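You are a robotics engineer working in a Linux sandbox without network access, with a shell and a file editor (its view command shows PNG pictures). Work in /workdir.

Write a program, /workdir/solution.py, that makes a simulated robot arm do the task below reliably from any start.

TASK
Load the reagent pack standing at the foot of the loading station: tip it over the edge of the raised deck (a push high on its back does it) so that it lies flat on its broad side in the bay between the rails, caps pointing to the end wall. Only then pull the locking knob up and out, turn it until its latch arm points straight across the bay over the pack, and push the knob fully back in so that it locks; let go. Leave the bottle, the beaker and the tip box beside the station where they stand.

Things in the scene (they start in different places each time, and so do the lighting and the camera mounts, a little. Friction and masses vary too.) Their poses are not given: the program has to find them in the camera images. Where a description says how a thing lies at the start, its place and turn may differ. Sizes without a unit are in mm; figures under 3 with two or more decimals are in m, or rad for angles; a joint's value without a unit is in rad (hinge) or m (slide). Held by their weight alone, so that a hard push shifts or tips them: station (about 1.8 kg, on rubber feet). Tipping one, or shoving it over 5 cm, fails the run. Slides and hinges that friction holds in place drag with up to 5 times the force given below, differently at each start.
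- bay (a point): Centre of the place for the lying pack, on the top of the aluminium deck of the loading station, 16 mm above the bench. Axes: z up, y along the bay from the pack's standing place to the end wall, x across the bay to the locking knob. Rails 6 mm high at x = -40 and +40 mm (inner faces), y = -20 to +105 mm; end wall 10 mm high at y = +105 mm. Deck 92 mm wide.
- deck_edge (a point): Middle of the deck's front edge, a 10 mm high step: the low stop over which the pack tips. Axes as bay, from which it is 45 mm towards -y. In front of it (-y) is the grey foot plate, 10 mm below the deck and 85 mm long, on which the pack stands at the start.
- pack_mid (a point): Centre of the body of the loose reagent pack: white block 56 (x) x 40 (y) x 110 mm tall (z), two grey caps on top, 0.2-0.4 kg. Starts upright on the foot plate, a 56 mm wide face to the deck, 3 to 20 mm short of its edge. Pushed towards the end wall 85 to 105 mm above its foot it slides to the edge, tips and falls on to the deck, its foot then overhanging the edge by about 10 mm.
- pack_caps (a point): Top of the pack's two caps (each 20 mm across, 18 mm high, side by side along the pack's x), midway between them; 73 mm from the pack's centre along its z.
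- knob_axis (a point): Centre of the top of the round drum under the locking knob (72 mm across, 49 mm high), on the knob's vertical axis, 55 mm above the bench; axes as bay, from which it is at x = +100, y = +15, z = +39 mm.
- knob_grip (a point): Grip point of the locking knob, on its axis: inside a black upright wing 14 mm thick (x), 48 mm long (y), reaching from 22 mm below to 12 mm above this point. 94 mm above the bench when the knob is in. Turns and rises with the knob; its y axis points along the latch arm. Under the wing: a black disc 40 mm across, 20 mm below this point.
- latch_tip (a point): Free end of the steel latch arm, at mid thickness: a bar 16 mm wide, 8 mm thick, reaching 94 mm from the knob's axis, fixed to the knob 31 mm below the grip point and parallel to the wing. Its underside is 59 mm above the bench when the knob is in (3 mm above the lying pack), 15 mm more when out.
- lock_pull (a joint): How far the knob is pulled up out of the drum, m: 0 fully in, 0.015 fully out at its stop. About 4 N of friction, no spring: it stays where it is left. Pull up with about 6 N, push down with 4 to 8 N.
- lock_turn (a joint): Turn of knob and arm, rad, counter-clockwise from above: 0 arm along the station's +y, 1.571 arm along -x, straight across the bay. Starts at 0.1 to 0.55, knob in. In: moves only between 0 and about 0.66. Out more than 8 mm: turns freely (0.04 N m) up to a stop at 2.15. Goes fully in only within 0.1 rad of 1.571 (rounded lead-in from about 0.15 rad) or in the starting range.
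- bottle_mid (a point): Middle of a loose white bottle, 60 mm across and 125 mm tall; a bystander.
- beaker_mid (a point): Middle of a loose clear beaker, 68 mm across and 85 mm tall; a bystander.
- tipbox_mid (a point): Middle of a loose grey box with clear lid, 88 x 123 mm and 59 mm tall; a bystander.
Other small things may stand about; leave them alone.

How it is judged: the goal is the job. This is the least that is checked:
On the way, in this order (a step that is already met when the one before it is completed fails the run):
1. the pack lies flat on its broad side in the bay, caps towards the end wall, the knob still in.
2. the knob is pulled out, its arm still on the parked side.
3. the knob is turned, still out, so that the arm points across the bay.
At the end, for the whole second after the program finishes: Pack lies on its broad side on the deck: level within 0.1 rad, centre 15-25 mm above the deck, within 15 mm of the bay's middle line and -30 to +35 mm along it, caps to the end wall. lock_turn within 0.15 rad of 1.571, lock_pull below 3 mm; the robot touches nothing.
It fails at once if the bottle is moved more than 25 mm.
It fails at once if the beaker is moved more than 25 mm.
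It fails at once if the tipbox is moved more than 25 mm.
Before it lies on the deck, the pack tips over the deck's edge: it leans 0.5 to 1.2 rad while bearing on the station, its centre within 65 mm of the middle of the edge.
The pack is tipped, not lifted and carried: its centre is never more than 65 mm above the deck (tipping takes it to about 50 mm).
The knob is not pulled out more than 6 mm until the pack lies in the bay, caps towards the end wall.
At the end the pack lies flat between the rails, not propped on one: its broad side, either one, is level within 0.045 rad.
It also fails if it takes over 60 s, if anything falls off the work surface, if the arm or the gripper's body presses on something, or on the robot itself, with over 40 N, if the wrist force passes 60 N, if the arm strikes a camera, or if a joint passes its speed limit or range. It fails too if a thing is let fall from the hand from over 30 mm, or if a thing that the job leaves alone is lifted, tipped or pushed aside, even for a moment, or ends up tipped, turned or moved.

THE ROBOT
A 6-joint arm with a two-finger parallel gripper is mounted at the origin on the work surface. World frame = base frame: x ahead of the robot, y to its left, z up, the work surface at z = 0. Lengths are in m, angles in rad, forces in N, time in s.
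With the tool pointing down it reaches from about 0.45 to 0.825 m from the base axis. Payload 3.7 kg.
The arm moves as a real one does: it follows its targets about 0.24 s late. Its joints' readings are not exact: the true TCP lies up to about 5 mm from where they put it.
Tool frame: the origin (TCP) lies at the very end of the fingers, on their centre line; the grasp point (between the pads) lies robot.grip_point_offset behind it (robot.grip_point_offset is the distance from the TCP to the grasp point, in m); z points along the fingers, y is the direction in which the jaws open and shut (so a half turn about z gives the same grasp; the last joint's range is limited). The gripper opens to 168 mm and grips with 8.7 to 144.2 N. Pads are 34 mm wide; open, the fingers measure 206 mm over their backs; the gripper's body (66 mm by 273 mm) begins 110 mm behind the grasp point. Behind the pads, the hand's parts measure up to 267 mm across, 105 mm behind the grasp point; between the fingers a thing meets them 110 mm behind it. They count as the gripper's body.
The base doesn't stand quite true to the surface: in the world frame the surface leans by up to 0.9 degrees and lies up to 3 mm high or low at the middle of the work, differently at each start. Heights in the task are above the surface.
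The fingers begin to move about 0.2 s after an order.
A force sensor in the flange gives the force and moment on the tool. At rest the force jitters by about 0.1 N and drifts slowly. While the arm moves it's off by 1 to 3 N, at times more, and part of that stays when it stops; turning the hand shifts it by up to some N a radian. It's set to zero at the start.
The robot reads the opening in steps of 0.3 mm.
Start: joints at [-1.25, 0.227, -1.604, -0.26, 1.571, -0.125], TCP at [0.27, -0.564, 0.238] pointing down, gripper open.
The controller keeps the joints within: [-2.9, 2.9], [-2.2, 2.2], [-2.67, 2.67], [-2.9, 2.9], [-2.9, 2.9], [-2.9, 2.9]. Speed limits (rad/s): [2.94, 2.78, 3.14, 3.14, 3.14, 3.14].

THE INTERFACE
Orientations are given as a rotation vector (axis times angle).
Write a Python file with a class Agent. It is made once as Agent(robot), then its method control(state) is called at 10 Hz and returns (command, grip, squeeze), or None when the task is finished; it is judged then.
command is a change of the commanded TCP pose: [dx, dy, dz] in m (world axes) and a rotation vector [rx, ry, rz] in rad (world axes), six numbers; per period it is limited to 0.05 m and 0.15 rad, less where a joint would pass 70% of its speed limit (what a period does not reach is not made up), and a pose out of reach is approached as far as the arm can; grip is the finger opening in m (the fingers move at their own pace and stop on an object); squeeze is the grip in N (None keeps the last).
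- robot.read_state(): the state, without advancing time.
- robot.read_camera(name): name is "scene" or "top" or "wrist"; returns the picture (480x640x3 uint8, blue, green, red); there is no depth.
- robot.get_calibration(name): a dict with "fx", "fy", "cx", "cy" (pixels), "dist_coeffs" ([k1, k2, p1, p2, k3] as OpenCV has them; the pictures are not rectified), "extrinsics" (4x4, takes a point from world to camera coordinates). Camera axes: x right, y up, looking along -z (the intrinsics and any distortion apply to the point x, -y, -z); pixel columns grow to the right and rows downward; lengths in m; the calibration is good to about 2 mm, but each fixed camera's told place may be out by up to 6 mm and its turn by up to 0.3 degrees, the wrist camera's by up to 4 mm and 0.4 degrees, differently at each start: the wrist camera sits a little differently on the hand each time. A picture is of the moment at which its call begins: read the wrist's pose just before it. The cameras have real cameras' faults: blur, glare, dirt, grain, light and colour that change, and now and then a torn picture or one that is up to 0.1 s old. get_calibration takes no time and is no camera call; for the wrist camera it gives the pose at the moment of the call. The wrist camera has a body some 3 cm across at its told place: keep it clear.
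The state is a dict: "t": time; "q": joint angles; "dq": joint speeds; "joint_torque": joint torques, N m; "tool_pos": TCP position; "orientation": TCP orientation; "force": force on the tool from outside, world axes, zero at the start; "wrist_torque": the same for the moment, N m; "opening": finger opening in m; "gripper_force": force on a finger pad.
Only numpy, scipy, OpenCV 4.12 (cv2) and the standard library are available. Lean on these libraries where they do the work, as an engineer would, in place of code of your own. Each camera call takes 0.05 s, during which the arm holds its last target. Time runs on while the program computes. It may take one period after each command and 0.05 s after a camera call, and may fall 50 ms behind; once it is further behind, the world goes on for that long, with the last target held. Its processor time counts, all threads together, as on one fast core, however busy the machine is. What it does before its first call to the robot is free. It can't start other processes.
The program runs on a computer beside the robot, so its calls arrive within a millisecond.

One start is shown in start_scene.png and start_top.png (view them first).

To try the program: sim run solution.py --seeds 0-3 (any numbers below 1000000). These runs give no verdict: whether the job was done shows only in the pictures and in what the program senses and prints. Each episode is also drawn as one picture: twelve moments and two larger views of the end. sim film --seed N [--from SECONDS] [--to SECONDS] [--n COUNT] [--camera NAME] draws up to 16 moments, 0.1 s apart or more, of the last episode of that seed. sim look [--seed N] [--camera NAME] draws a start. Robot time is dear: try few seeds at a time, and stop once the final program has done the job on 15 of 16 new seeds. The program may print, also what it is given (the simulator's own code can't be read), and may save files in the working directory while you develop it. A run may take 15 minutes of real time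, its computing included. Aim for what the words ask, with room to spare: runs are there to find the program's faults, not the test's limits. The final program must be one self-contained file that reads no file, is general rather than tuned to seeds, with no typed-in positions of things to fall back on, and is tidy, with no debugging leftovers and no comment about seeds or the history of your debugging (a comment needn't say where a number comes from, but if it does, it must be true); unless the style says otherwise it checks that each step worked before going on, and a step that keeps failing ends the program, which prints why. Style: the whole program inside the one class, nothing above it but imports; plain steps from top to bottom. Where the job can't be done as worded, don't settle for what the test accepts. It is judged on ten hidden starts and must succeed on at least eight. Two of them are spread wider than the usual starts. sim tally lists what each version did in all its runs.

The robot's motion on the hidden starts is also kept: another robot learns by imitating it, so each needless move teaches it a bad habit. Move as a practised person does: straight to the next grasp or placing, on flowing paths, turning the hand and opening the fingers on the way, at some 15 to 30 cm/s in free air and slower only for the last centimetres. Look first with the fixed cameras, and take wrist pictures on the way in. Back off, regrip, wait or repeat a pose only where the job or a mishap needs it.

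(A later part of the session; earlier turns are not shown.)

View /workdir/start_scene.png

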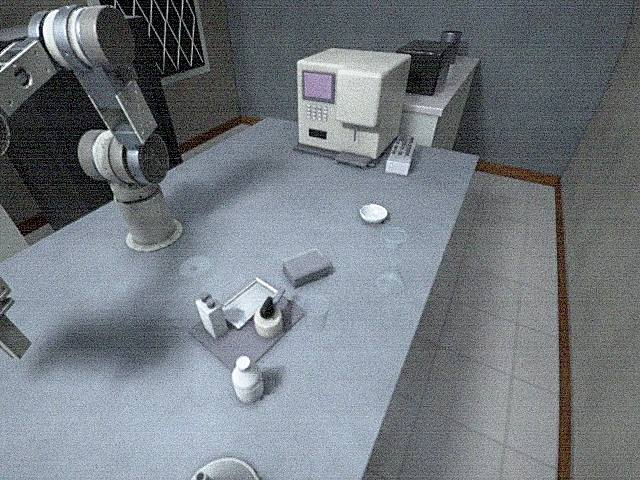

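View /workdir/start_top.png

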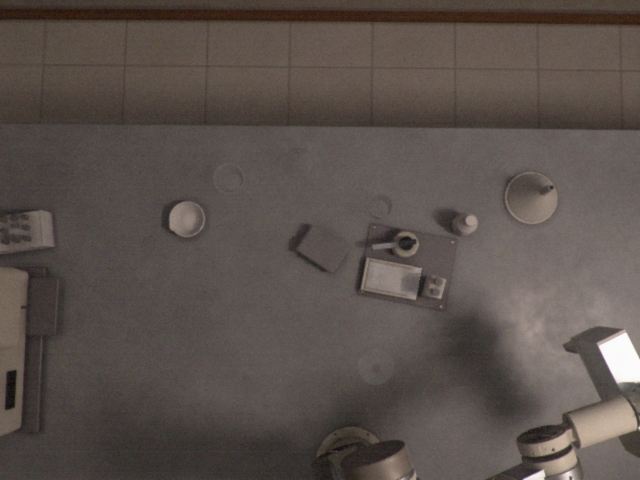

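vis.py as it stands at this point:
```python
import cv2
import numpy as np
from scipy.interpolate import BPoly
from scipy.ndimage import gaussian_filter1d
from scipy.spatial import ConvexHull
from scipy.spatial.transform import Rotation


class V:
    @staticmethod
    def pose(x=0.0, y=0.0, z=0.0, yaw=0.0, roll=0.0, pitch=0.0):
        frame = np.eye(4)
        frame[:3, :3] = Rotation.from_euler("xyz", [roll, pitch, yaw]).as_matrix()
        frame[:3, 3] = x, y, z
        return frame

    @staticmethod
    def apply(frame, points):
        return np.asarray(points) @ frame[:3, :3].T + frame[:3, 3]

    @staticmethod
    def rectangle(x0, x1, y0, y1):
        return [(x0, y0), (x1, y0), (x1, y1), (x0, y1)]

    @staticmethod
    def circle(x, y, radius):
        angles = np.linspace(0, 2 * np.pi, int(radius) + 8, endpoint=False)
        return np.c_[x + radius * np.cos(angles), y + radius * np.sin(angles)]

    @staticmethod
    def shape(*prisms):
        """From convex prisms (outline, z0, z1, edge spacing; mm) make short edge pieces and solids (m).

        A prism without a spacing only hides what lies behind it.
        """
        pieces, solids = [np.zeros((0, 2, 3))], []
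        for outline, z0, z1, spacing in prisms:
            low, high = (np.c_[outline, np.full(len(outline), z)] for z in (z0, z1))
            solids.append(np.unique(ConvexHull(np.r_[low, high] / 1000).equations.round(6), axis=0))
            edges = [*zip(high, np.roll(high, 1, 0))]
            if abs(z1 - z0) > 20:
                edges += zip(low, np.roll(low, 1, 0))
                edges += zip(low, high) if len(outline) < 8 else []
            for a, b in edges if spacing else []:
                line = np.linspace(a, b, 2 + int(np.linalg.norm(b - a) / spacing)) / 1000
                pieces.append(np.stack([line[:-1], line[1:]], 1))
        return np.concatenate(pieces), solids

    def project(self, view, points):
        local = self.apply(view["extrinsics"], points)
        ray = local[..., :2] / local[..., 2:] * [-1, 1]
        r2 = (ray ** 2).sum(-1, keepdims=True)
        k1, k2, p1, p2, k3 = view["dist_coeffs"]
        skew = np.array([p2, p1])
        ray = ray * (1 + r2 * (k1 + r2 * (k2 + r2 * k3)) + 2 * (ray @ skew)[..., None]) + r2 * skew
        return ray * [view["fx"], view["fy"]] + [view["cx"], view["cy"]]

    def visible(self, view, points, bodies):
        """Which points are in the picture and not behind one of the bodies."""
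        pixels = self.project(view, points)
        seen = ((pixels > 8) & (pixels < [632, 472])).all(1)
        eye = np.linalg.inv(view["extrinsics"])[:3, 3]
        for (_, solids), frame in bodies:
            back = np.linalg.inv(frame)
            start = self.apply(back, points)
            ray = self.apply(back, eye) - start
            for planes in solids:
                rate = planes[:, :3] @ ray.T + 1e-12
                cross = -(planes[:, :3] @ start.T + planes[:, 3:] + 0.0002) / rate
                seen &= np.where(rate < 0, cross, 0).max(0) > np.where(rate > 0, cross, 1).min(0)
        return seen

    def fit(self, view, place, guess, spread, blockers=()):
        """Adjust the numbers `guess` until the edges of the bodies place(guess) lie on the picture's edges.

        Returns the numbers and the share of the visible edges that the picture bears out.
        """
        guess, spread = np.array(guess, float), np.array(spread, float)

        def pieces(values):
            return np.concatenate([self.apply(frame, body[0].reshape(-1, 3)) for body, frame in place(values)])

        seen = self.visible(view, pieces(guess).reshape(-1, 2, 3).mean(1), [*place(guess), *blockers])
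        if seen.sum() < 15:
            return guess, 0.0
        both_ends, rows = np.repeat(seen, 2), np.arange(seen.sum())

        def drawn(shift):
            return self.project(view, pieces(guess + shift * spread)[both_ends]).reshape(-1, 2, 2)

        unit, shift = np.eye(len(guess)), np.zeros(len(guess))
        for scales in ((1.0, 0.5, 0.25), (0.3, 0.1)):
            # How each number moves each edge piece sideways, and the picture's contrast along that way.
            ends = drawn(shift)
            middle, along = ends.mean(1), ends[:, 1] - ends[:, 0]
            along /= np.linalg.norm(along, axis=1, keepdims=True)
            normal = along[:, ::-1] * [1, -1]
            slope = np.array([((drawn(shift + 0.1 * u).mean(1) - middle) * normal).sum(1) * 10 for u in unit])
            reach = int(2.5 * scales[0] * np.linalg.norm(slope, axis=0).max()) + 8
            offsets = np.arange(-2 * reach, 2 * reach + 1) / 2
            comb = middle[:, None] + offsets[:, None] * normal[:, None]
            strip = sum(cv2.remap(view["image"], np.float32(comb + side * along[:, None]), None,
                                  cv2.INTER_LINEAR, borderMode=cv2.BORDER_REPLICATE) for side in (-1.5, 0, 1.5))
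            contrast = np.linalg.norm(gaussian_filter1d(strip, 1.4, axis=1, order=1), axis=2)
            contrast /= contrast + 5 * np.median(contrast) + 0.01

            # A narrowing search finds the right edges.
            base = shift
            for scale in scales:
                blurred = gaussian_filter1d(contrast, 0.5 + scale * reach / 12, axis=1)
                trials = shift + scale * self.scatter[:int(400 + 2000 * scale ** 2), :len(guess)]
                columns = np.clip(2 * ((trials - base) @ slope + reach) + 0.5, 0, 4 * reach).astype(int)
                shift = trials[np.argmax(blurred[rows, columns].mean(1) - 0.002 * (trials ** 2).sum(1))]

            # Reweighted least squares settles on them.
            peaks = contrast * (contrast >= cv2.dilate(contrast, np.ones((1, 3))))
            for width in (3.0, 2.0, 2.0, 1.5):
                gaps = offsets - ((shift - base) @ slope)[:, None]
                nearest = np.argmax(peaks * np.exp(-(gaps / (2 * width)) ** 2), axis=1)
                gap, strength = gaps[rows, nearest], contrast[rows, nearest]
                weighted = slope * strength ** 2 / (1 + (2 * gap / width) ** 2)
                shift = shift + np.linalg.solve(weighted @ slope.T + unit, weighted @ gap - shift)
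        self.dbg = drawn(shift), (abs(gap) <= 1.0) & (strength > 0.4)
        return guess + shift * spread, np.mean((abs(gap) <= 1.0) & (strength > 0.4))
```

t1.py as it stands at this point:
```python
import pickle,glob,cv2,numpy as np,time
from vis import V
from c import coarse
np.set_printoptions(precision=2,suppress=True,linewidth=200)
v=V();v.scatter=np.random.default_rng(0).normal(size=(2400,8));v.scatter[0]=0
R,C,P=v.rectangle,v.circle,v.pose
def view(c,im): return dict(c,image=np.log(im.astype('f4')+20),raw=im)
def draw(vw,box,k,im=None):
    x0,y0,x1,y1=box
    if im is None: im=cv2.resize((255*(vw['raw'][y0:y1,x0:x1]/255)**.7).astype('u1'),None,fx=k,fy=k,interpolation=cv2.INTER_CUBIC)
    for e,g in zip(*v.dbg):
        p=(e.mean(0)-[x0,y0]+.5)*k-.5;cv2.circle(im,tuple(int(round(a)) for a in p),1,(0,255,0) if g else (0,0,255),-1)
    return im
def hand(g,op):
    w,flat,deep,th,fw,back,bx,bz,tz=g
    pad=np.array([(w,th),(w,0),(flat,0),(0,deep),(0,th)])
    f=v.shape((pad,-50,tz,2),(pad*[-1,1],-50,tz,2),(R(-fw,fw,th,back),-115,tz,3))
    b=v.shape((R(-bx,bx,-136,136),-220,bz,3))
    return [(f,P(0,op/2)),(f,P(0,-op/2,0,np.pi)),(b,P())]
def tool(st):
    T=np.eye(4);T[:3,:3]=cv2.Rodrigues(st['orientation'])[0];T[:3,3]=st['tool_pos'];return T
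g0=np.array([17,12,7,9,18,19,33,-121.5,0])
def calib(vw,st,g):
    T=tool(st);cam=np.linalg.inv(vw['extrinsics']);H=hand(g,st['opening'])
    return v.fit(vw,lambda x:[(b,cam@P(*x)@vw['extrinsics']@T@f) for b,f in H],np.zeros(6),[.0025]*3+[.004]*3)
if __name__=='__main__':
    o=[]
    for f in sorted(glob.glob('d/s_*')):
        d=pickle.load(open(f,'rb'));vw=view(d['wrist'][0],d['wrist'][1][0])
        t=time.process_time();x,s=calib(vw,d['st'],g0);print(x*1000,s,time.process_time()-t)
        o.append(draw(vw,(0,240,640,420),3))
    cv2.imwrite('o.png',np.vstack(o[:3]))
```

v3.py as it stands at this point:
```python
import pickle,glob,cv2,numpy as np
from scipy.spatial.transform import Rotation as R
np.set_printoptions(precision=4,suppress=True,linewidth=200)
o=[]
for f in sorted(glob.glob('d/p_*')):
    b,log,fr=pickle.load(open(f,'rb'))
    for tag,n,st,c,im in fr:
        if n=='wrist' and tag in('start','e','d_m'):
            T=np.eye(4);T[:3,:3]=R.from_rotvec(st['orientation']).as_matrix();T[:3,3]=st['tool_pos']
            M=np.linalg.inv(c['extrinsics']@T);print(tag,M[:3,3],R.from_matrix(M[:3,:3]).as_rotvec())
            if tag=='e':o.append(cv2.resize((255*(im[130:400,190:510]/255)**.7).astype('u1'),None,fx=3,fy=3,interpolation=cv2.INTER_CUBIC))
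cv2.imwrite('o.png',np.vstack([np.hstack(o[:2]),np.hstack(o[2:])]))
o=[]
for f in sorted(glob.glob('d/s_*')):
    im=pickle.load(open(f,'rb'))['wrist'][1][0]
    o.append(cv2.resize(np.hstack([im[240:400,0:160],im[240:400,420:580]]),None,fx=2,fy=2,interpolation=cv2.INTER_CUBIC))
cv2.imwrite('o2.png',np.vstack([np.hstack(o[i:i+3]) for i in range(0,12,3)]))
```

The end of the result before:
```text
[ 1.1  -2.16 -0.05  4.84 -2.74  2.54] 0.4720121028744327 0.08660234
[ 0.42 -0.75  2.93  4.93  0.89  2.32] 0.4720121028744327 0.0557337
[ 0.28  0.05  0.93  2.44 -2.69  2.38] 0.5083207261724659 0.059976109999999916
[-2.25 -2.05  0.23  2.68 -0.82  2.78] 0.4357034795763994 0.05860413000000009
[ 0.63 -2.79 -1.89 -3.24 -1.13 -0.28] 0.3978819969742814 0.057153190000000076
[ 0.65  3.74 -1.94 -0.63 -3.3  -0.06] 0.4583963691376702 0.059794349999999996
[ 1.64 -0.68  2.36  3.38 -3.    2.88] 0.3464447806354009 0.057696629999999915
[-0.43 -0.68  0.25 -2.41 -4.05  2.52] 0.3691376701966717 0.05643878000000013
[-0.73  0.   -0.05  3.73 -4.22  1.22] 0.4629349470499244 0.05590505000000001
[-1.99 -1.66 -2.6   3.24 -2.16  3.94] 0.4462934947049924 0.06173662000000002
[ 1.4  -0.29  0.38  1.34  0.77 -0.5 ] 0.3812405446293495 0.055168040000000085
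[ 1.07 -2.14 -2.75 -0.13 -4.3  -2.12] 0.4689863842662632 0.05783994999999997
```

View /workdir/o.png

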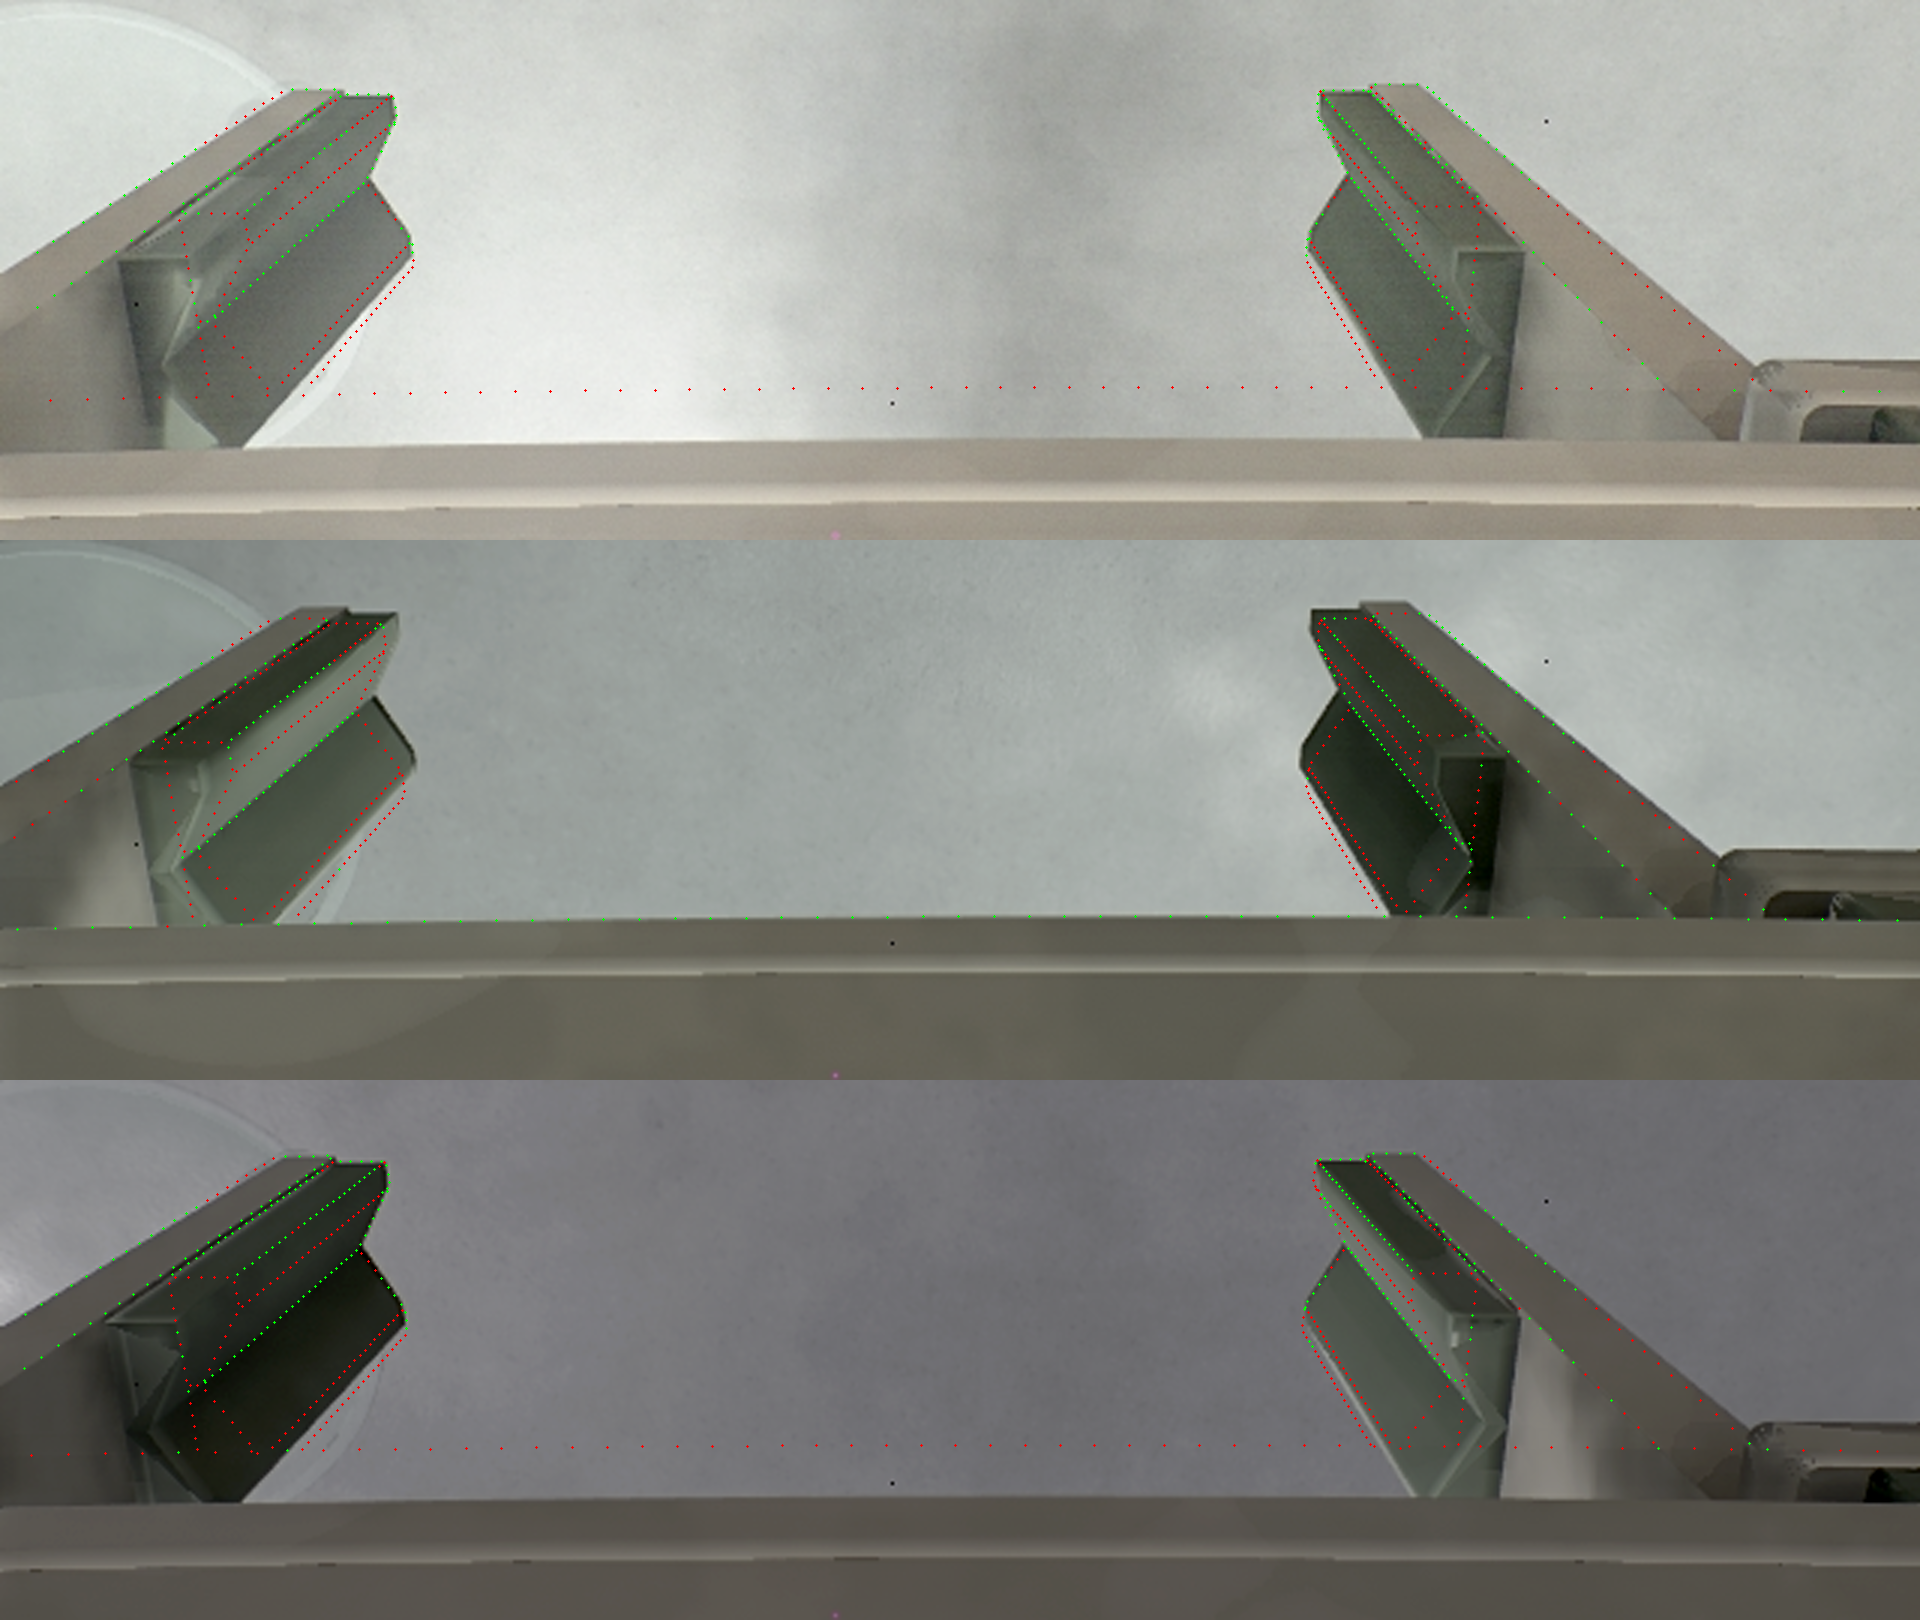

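```bash
cd /workdir; python3 - <<'E'
s=open('vis.py').read()
s=s.replace("def shape(*prisms):","def shape(spacing, *prisms):").replace("for outline, z0, z1, spacing in prisms","for outline, z0, z1, shown in prisms").replace("if abs(z1 - z0) > 20:","if shown == 'all':").replace("edges if spacing else","edges if shown else")
open('vis.py','w').write(s)
s=open('t1.py').read()
s=s.replace("v.shape((pad,-50,tz,2),(pad*[-1,1],-50,tz,2),(R(-fw,fw,th,back),-115,tz,3))","v.shape(1.5,(pad,-62,tz,'top'),(pad*[-1,1],-62,tz,'top'),(R(-fw,fw,th,back),-115,tz,'top'))").replace("v.shape((R(-bx,bx,-136,136),-220,bz,3))","v.shape(1,(R(-bx,bx,-136,136),-220,bz,None))").replace("18,19,33","18,17.5,33").replace("np.zeros(6),[.0025]*3+[.004]*3","np.zeros(4),[.0025]*3+[.004]")
s=s.replace("o.append(draw(vw,(0,240,640,420),3))","o.append(np.hstack([draw(vw,(80,250,160,340),4),draw(vw,(415,250,495,340),4)]));print('    ',calib(view(d['wrist'][0],d['wrist'][1][2]),d['st'],g0)[0]*1000)").replace("np.vstack(o[:3])","np.vstack([np.hstack(o[i:i+3]) for i in range(0,12,3)])")
open('t1.py','w').write(s)
E
export OMP_NUM_THREADS=1; python3 t1.py
cat > t2.py <<'E'
from t1 import *
station=v.shape(5,(R(-62,142,-130,120),-16,-10,'top'),(R(-46,46,-45,111),-10,0,'top'),(R(-46,-40,-20,105),0,6,'top'),(R(40,46,-20,105),0,6,'top'),(R(-46,46,105,113),0,10,'top'),(C(100,15,36),-10,39,'all'))
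knob=v.shape(3,(R(-7,7,-24,24),56,90,'top'),(C(0,0,20),55,61,'top'),(R(-8,8,0,94),43,51,'top'))
pack=v.shape(5,(R(-28,28,-20,20),-55,55,'all'),(C(-14,0,10),55,73,'top'),(C(14,0,10),55,73,'top'))
def place(x):
    S=P(*x[:4]);return [(station,S),(knob,S@P(.1,.015,0,x[4])),(pack,S@P(x[5],x[6],.045,x[7]))]
if __name__=='__main__':
  o=[]
  for f in sorted(glob.glob('d/p_*')):
    b,log,fr=pickle.load(open(f,'rb'))
    x=np.array([b[1],b[2],.016,b[3],.33,0,-.076,0])
    row=[]
    for tag,n,st,c,im in fr:
        vw=view(c,im)
        if n=='top':
            x,s=v.fit(vw,place,x,[.003,.003,0,.03,.15,.004,.006,.06]);print('top',x*1000,s)
            u=v.project(vw,v.apply(P(*x[:4]),[.04,0,0])).astype(int);row.append(draw(vw,(u[0]-60,u[1]-60,u[0]+60,u[1]+60),5))
        elif tag=='start':
            k,s=calib(vw,st,g0);K=P(*k)
        elif n=='wrist' and len(tag)==1:
            vw['extrinsics']=K@vw['extrinsics'];t=time.process_time()
            x,s=v.fit(vw,place,x,[.005,.005,.004,.01,.04,.002,.002,.03],[(b,tool(st)@f) for b,f in hand(g0,st['opening'])]);print(tag,x*1000,round(s,2),v.apply(P(*x[:4]),[.1,.015,0])*1000,time.process_time()-t)
            if tag in 'e':row.append(draw(vw,(180,40,640,340),2))
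    o.append(np.hstack(row))
  cv2.imwrite('o2.png',np.vstack(o[:3]))
E
python3 t2.py
```

View /workdir/o.png

View /workdir/o2.png

```text
[ 0.5  -2.77 -0.07  4.79] 0.8809523809523809 0.012567059999999963
     [ 0.5  -2.77 -0.07  4.74]
[-0.16  1.07 -3.15  5.08] 0.8452380952380952 0.010342450000000003
     [-0.14  1.08 -3.16  5.34]
[-0.41 -0.67  0.85  2.53] 0.7261904761904762 0.010761209999999966
     [-0.5  -0.7   0.66  2.55]
[-3.12 -2.11  0.04  3.08] 0.7857142857142857 0.012128360000000005
     [-3.1  -2.12  0.06  3.07]
[ 0.81 -2.95 -2.2  -3.1 ] 0.75 0.010206130000000035
     [ 0.82 -2.95 -2.17 -3.14]
[ 0.87  2.94 -1.87 -0.89] 0.8690476190476191 0.010315859999999955
     [ 0.9   2.91 -1.78 -1.21]
[ 0.86 -1.34  2.27  3.05] 0.7857142857142857 0.010063730000000048
     [ 0.86 -1.34  2.24  3.  ]
[-1.16 -1.5   0.37 -2.37] 0.7976190476190477 0.009876510000000005
     [-1.17 -1.5   0.4  -2.39]
[-0.99 -1.02  0.06  4.39] 0.8571428571428571 0.012104339999999936
     [-0.99 -1.03  0.06  4.41]
[-3.07 -2.11 -2.41  3.2 ] 0.8214285714285714 0.011356930000000043
     [-3.05 -2.11 -2.38  3.2 ]
[ 1.68 -0.09  0.3   0.88] 0.8809523809523809 0.009205130000000006
     [ 1.67 -0.1   0.35  0.87]
[ 1.7  -3.12 -2.62  0.1 ] 0.8809523809523809 0.009720669999999987
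     [ 1.68 -3.13 -2.65  0.03]
top [452.43  30.33  16.    55.51 411.21  -4.61 -78.75 -48.3 ] 0.6548780487804878
a [457.13  33.57  23.03  54.29 411.21  -7.26 -80.23 -70.02] 0.73 [556.17  53.97  23.03] 0.019122479999999942
b [456.71  33.29  21.67  55.58 411.21  -7.09 -78.83 -65.75] 0.81 [555.72  53.82  21.67] 0.012598869999999929
c [457.55  28.31  22.79  54.04 411.21  -5.02 -76.3  -56.48] 0.61 [556.59  48.69  22.79] 0.018221310000000046
d [455.27  37.63  10.77  50.46 433.56  -7.55 -79.67 -56.03] 0.67 [554.39  57.65  10.77] 0.05015745999999999
e [454.98  37.36  10.24  53.9  427.47  -8.14 -79.77 -57.86] 0.6 [554.03  57.73  10.24] 0.0460474500000001
f [456.72  35.61  13.39  68.69 429.53  -8.63 -82.89 -84.68] 0.54 [555.45  57.44  13.39] 0.029197990000000007
top [ 588.85  -85.69   16.   -292.34  233.84    2.04  -75.56 -100.95] 0.596319018404908
a [ 588.28  -88.08   14.41 -291.46  233.84    4.84  -75.89  -92.7 ] 0.77 [ 688.38 -102.45   14.41] 0.019410680000000013
b [ 588.11  -90.12   20.22 -291.28  233.84    4.84  -75.97  -92.73] 0.77 [ 688.21 -104.47   20.22] 0.014670599999999978
c [ 585.71  -88.46   18.59 -289.52  233.84    0.61  -75.46  -96.43] 0.74 [ 685.83 -102.64   18.59] 0.021715999999999958
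d [ 583.64  -86.15   14.35 -289.01  230.33    0.35  -77.42  -72.68] 0.55 [ 683.77 -100.27   14.35] 0.05504250999999993
e [ 583.45  -86.06   13.83 -290.95  227.59    0.46  -77.63  -65.21] 0.56 [ 683.55 -100.38   13.83] 0.05289206999999996
f [ 585.    -85.59   13.86 -299.55  255.43   -0.57  -77.5   -71.39] 0.53 [ 684.97 -100.76   13.86] 0.03333838
top [485.75  64.    16.   349.97 273.26   4.67 -75.37  25.79] 0.6460606060606061
a [486.42  65.19  15.36 342.79 273.26   4.56 -74.96  25.03] 0.66 [575.57 112.93  15.36] 0.01932065000000005
b [488.44  64.32  19.05 342.3  273.26   3.56 -74.82  25.84] 0.75 [577.6  112.02  19.05] 0.014840780000000109
c [488.01  62.67  24.86 345.9  273.26   3.39 -75.78  35.15] 0.75 [577.   110.69  24.86] 0.021723579999999965
d [483.53  64.    17.29 342.61 254.46   4.21 -77.66  50.73] 0.62 [572.68 111.72  17.29] 0.051369589999999965
e [483.4   63.71  17.38 341.9  255.65   4.13 -77.74  50.74] 0.61 [572.58 111.37  17.38] 0.0511132700000001
f [486.32  64.15  22.79 344.06 267.9    5.39 -79.06  37.73] 0.48 [575.4  112.    22.79] 0.02939588000000004
top [416.37 119.18  16.   226.02 193.05   2.06 -75.38  52.72] 0.6171284634760705
a [427.6  109.14  18.44 215.41 193.05  -2.   -73.8   39.4 ] 0.78 [522.08 145.17  18.44] 0.019398089999999923
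b [427.58 108.47  18.64 214.42 193.05  -2.   -73.72  42.01] 0.92 [522.1  144.4   18.64] 0.01580806999999984
c [426.84 108.84  19.45 219.51 193.05  -0.14 -74.51  59.58] 0.77 [521.18 145.26  19.45] 0.02511964
d [424.23 109.81  16.01 215.71 180.26   0.75 -76.15  70.  ] 0.57 [518.7  145.86  16.01] 0.059893990000000175
e [424.23 109.47  15.31 215.5  178.34   0.41 -76.15  71.55] 0.56 [518.71 145.5   15.31] 0.05901875000000012
f [425.22 109.65  16.38 218.93 178.66  -1.91 -76.05  55.68] 0.52 [519.58 146.01  16.38] 0.03627946000000004
```

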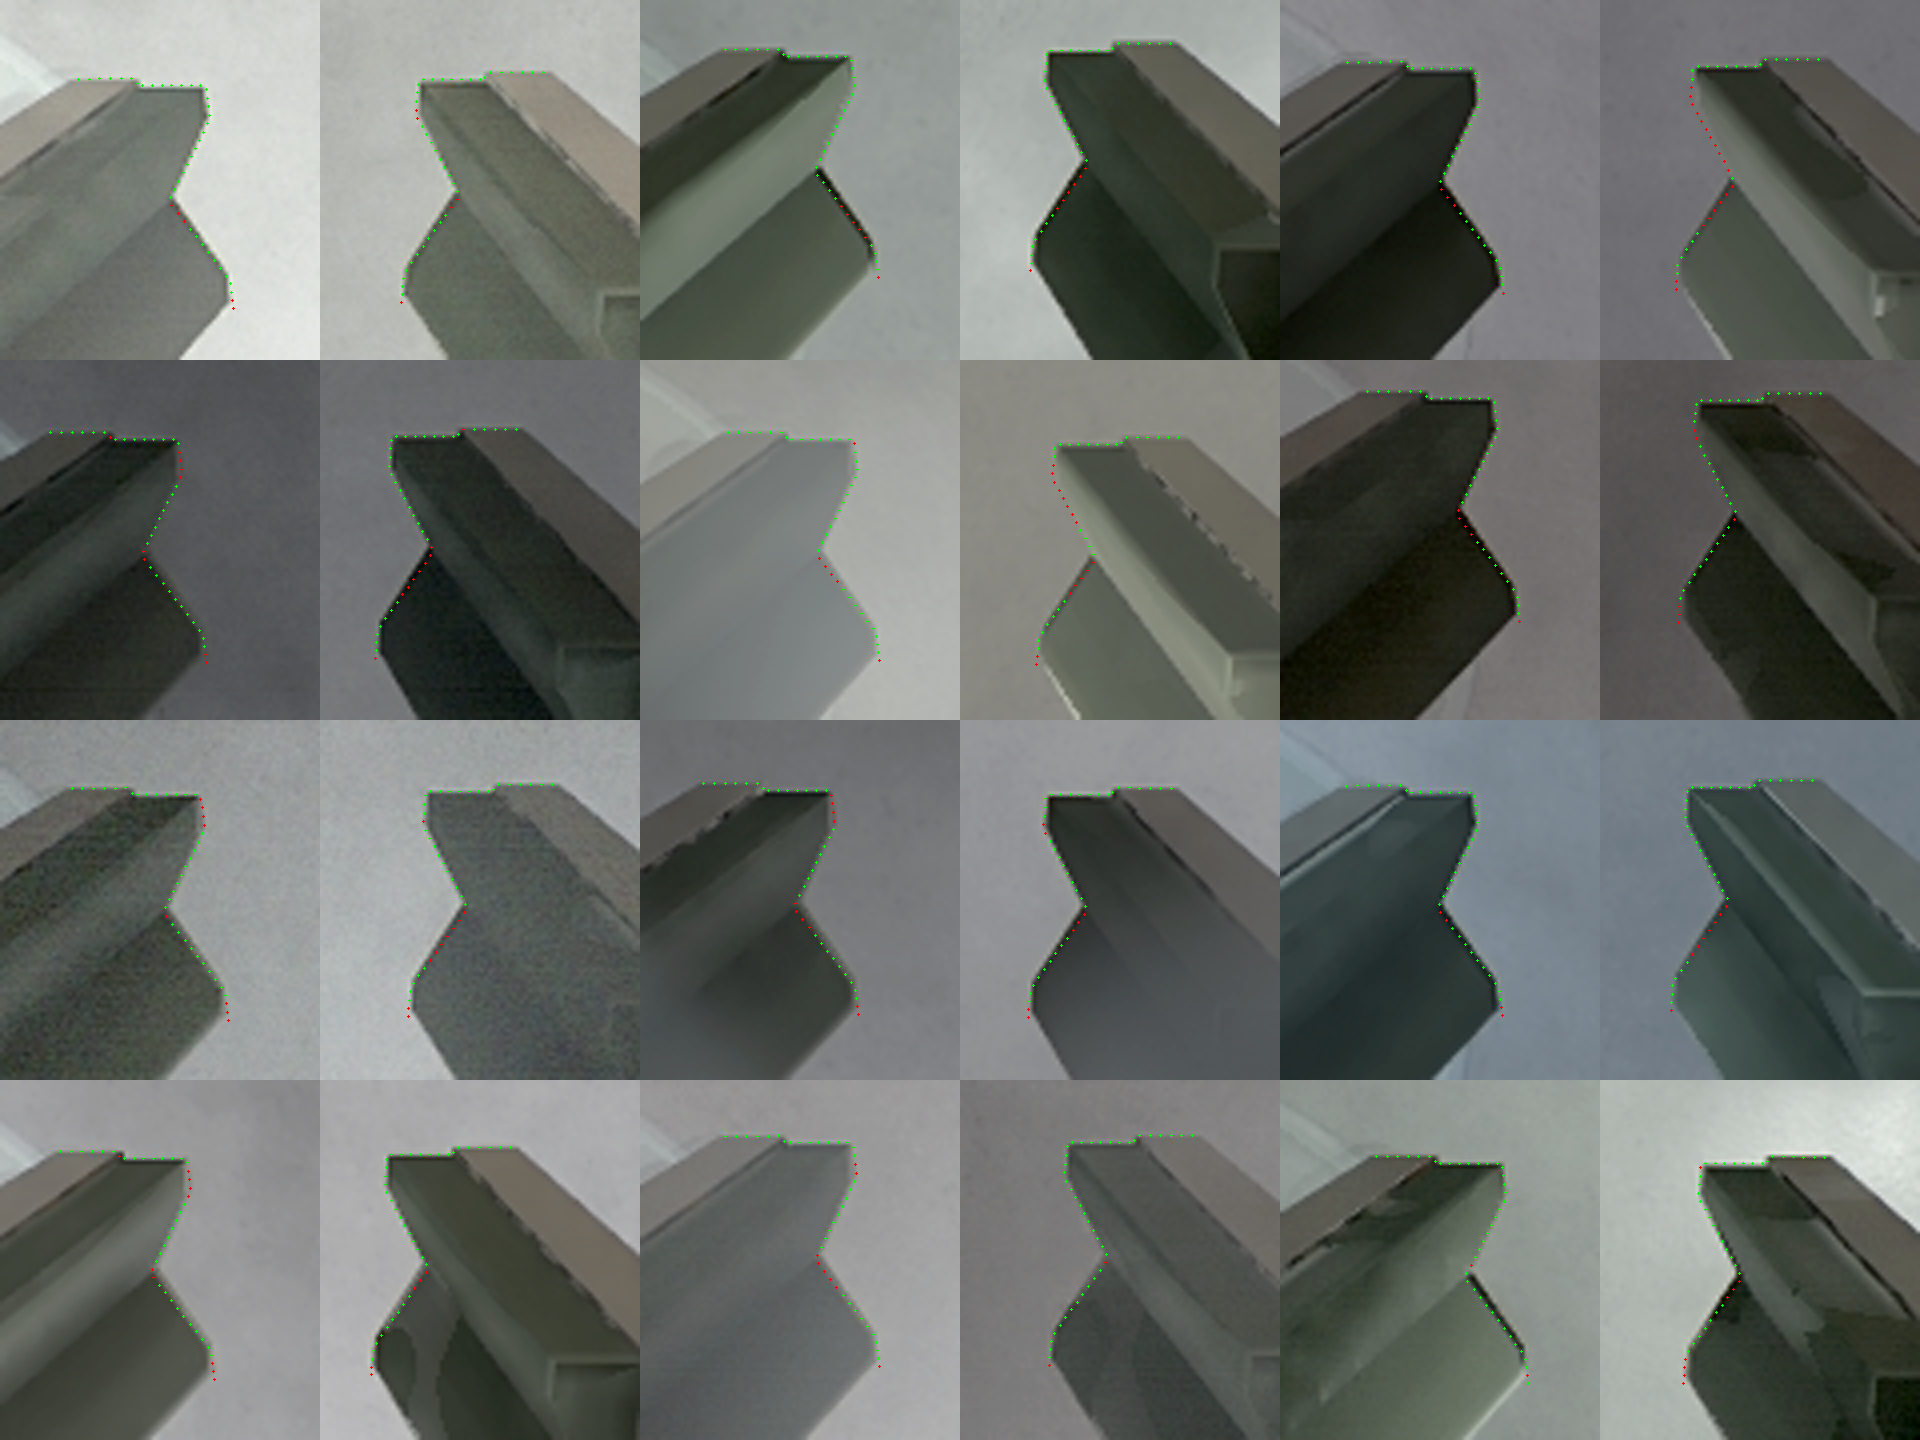

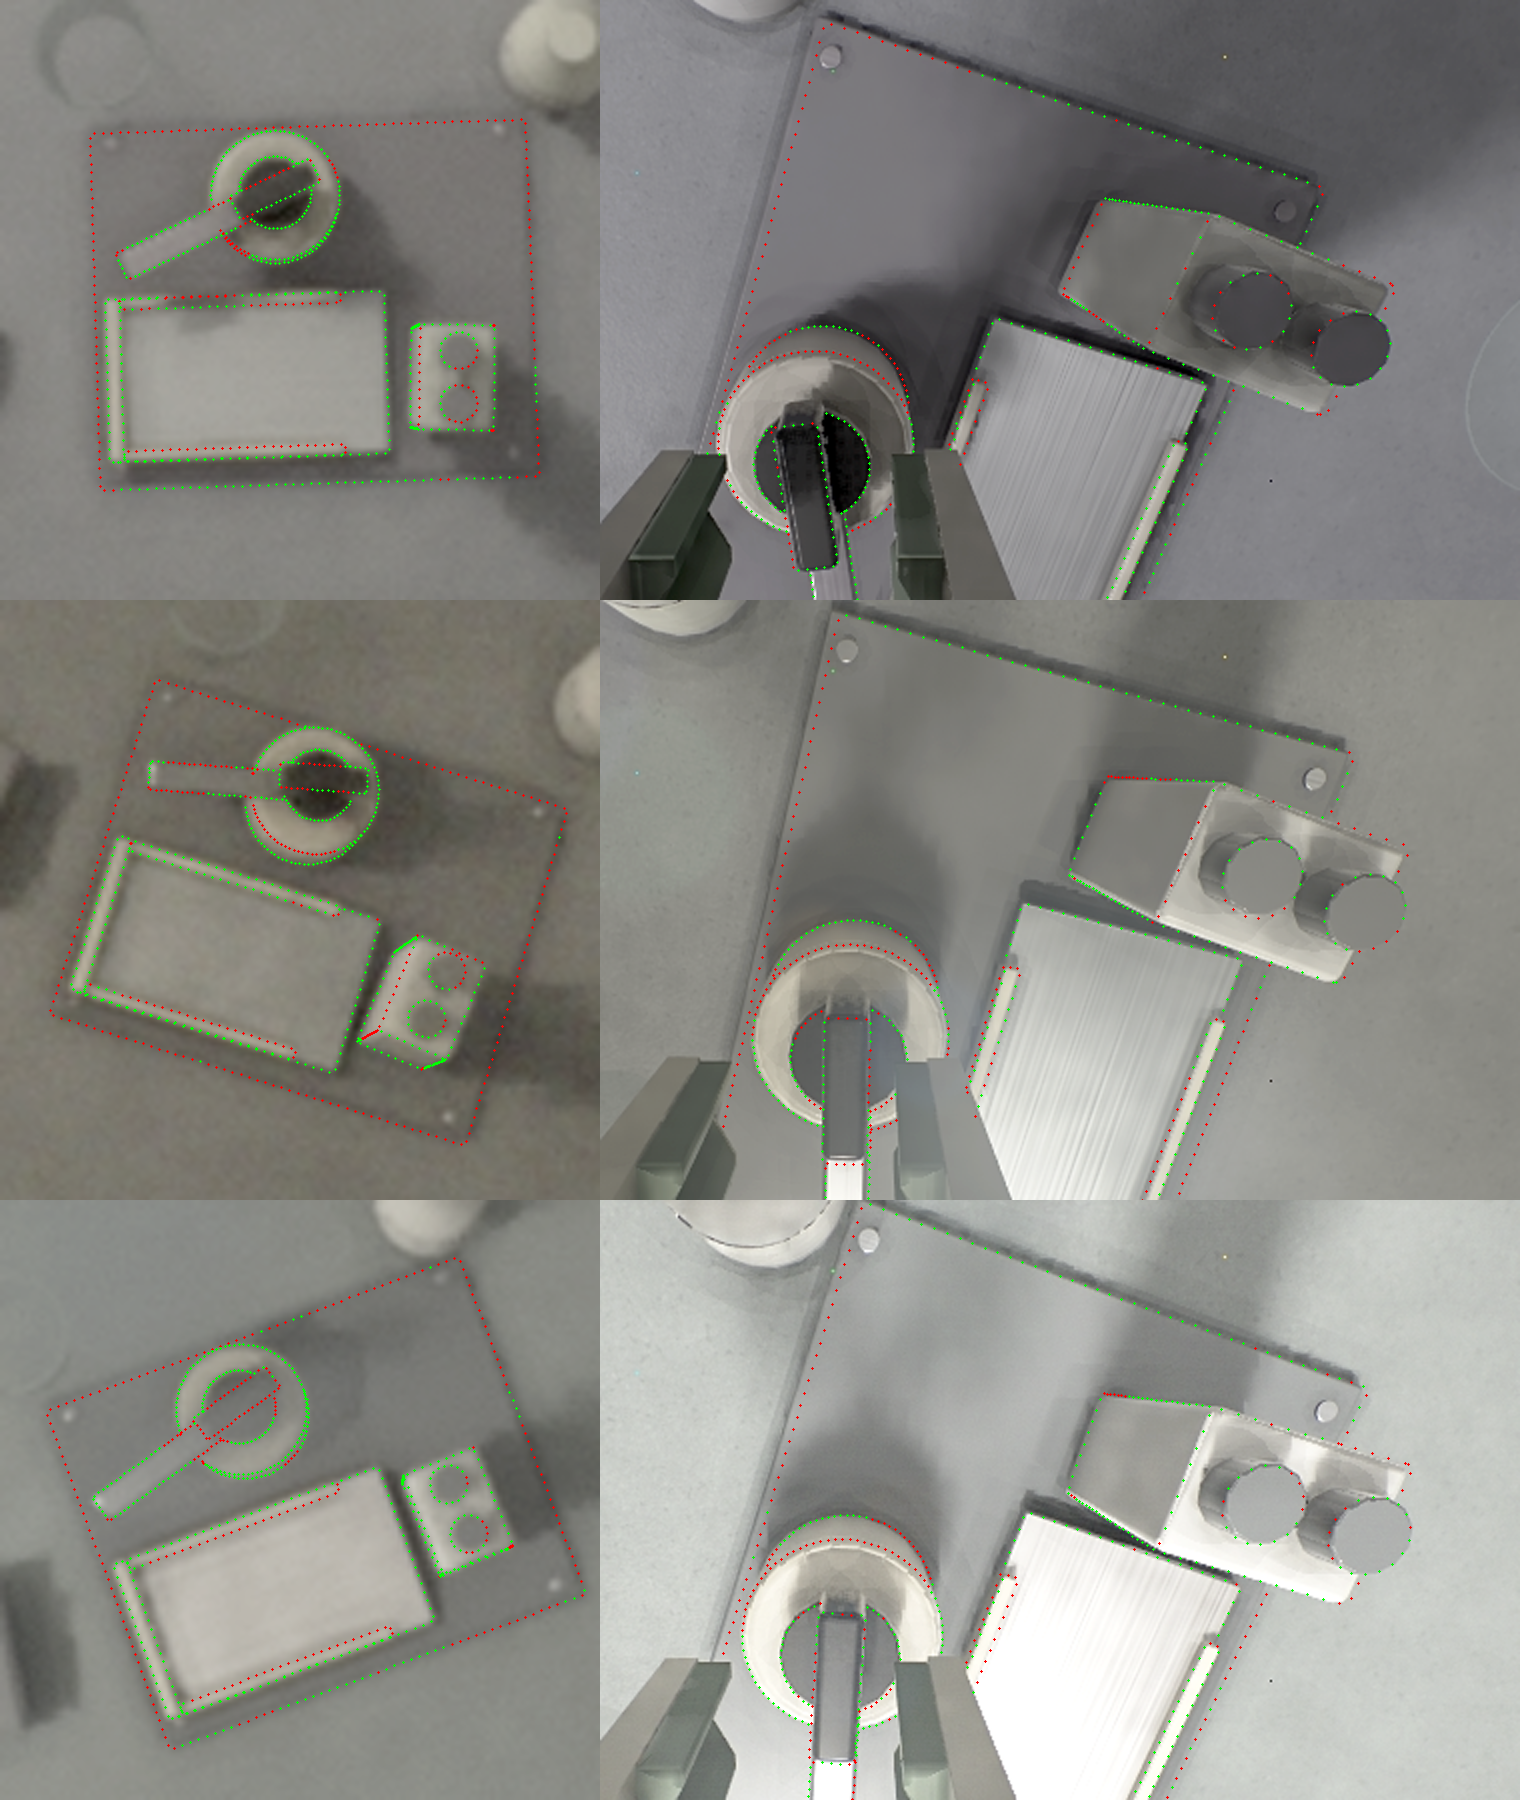

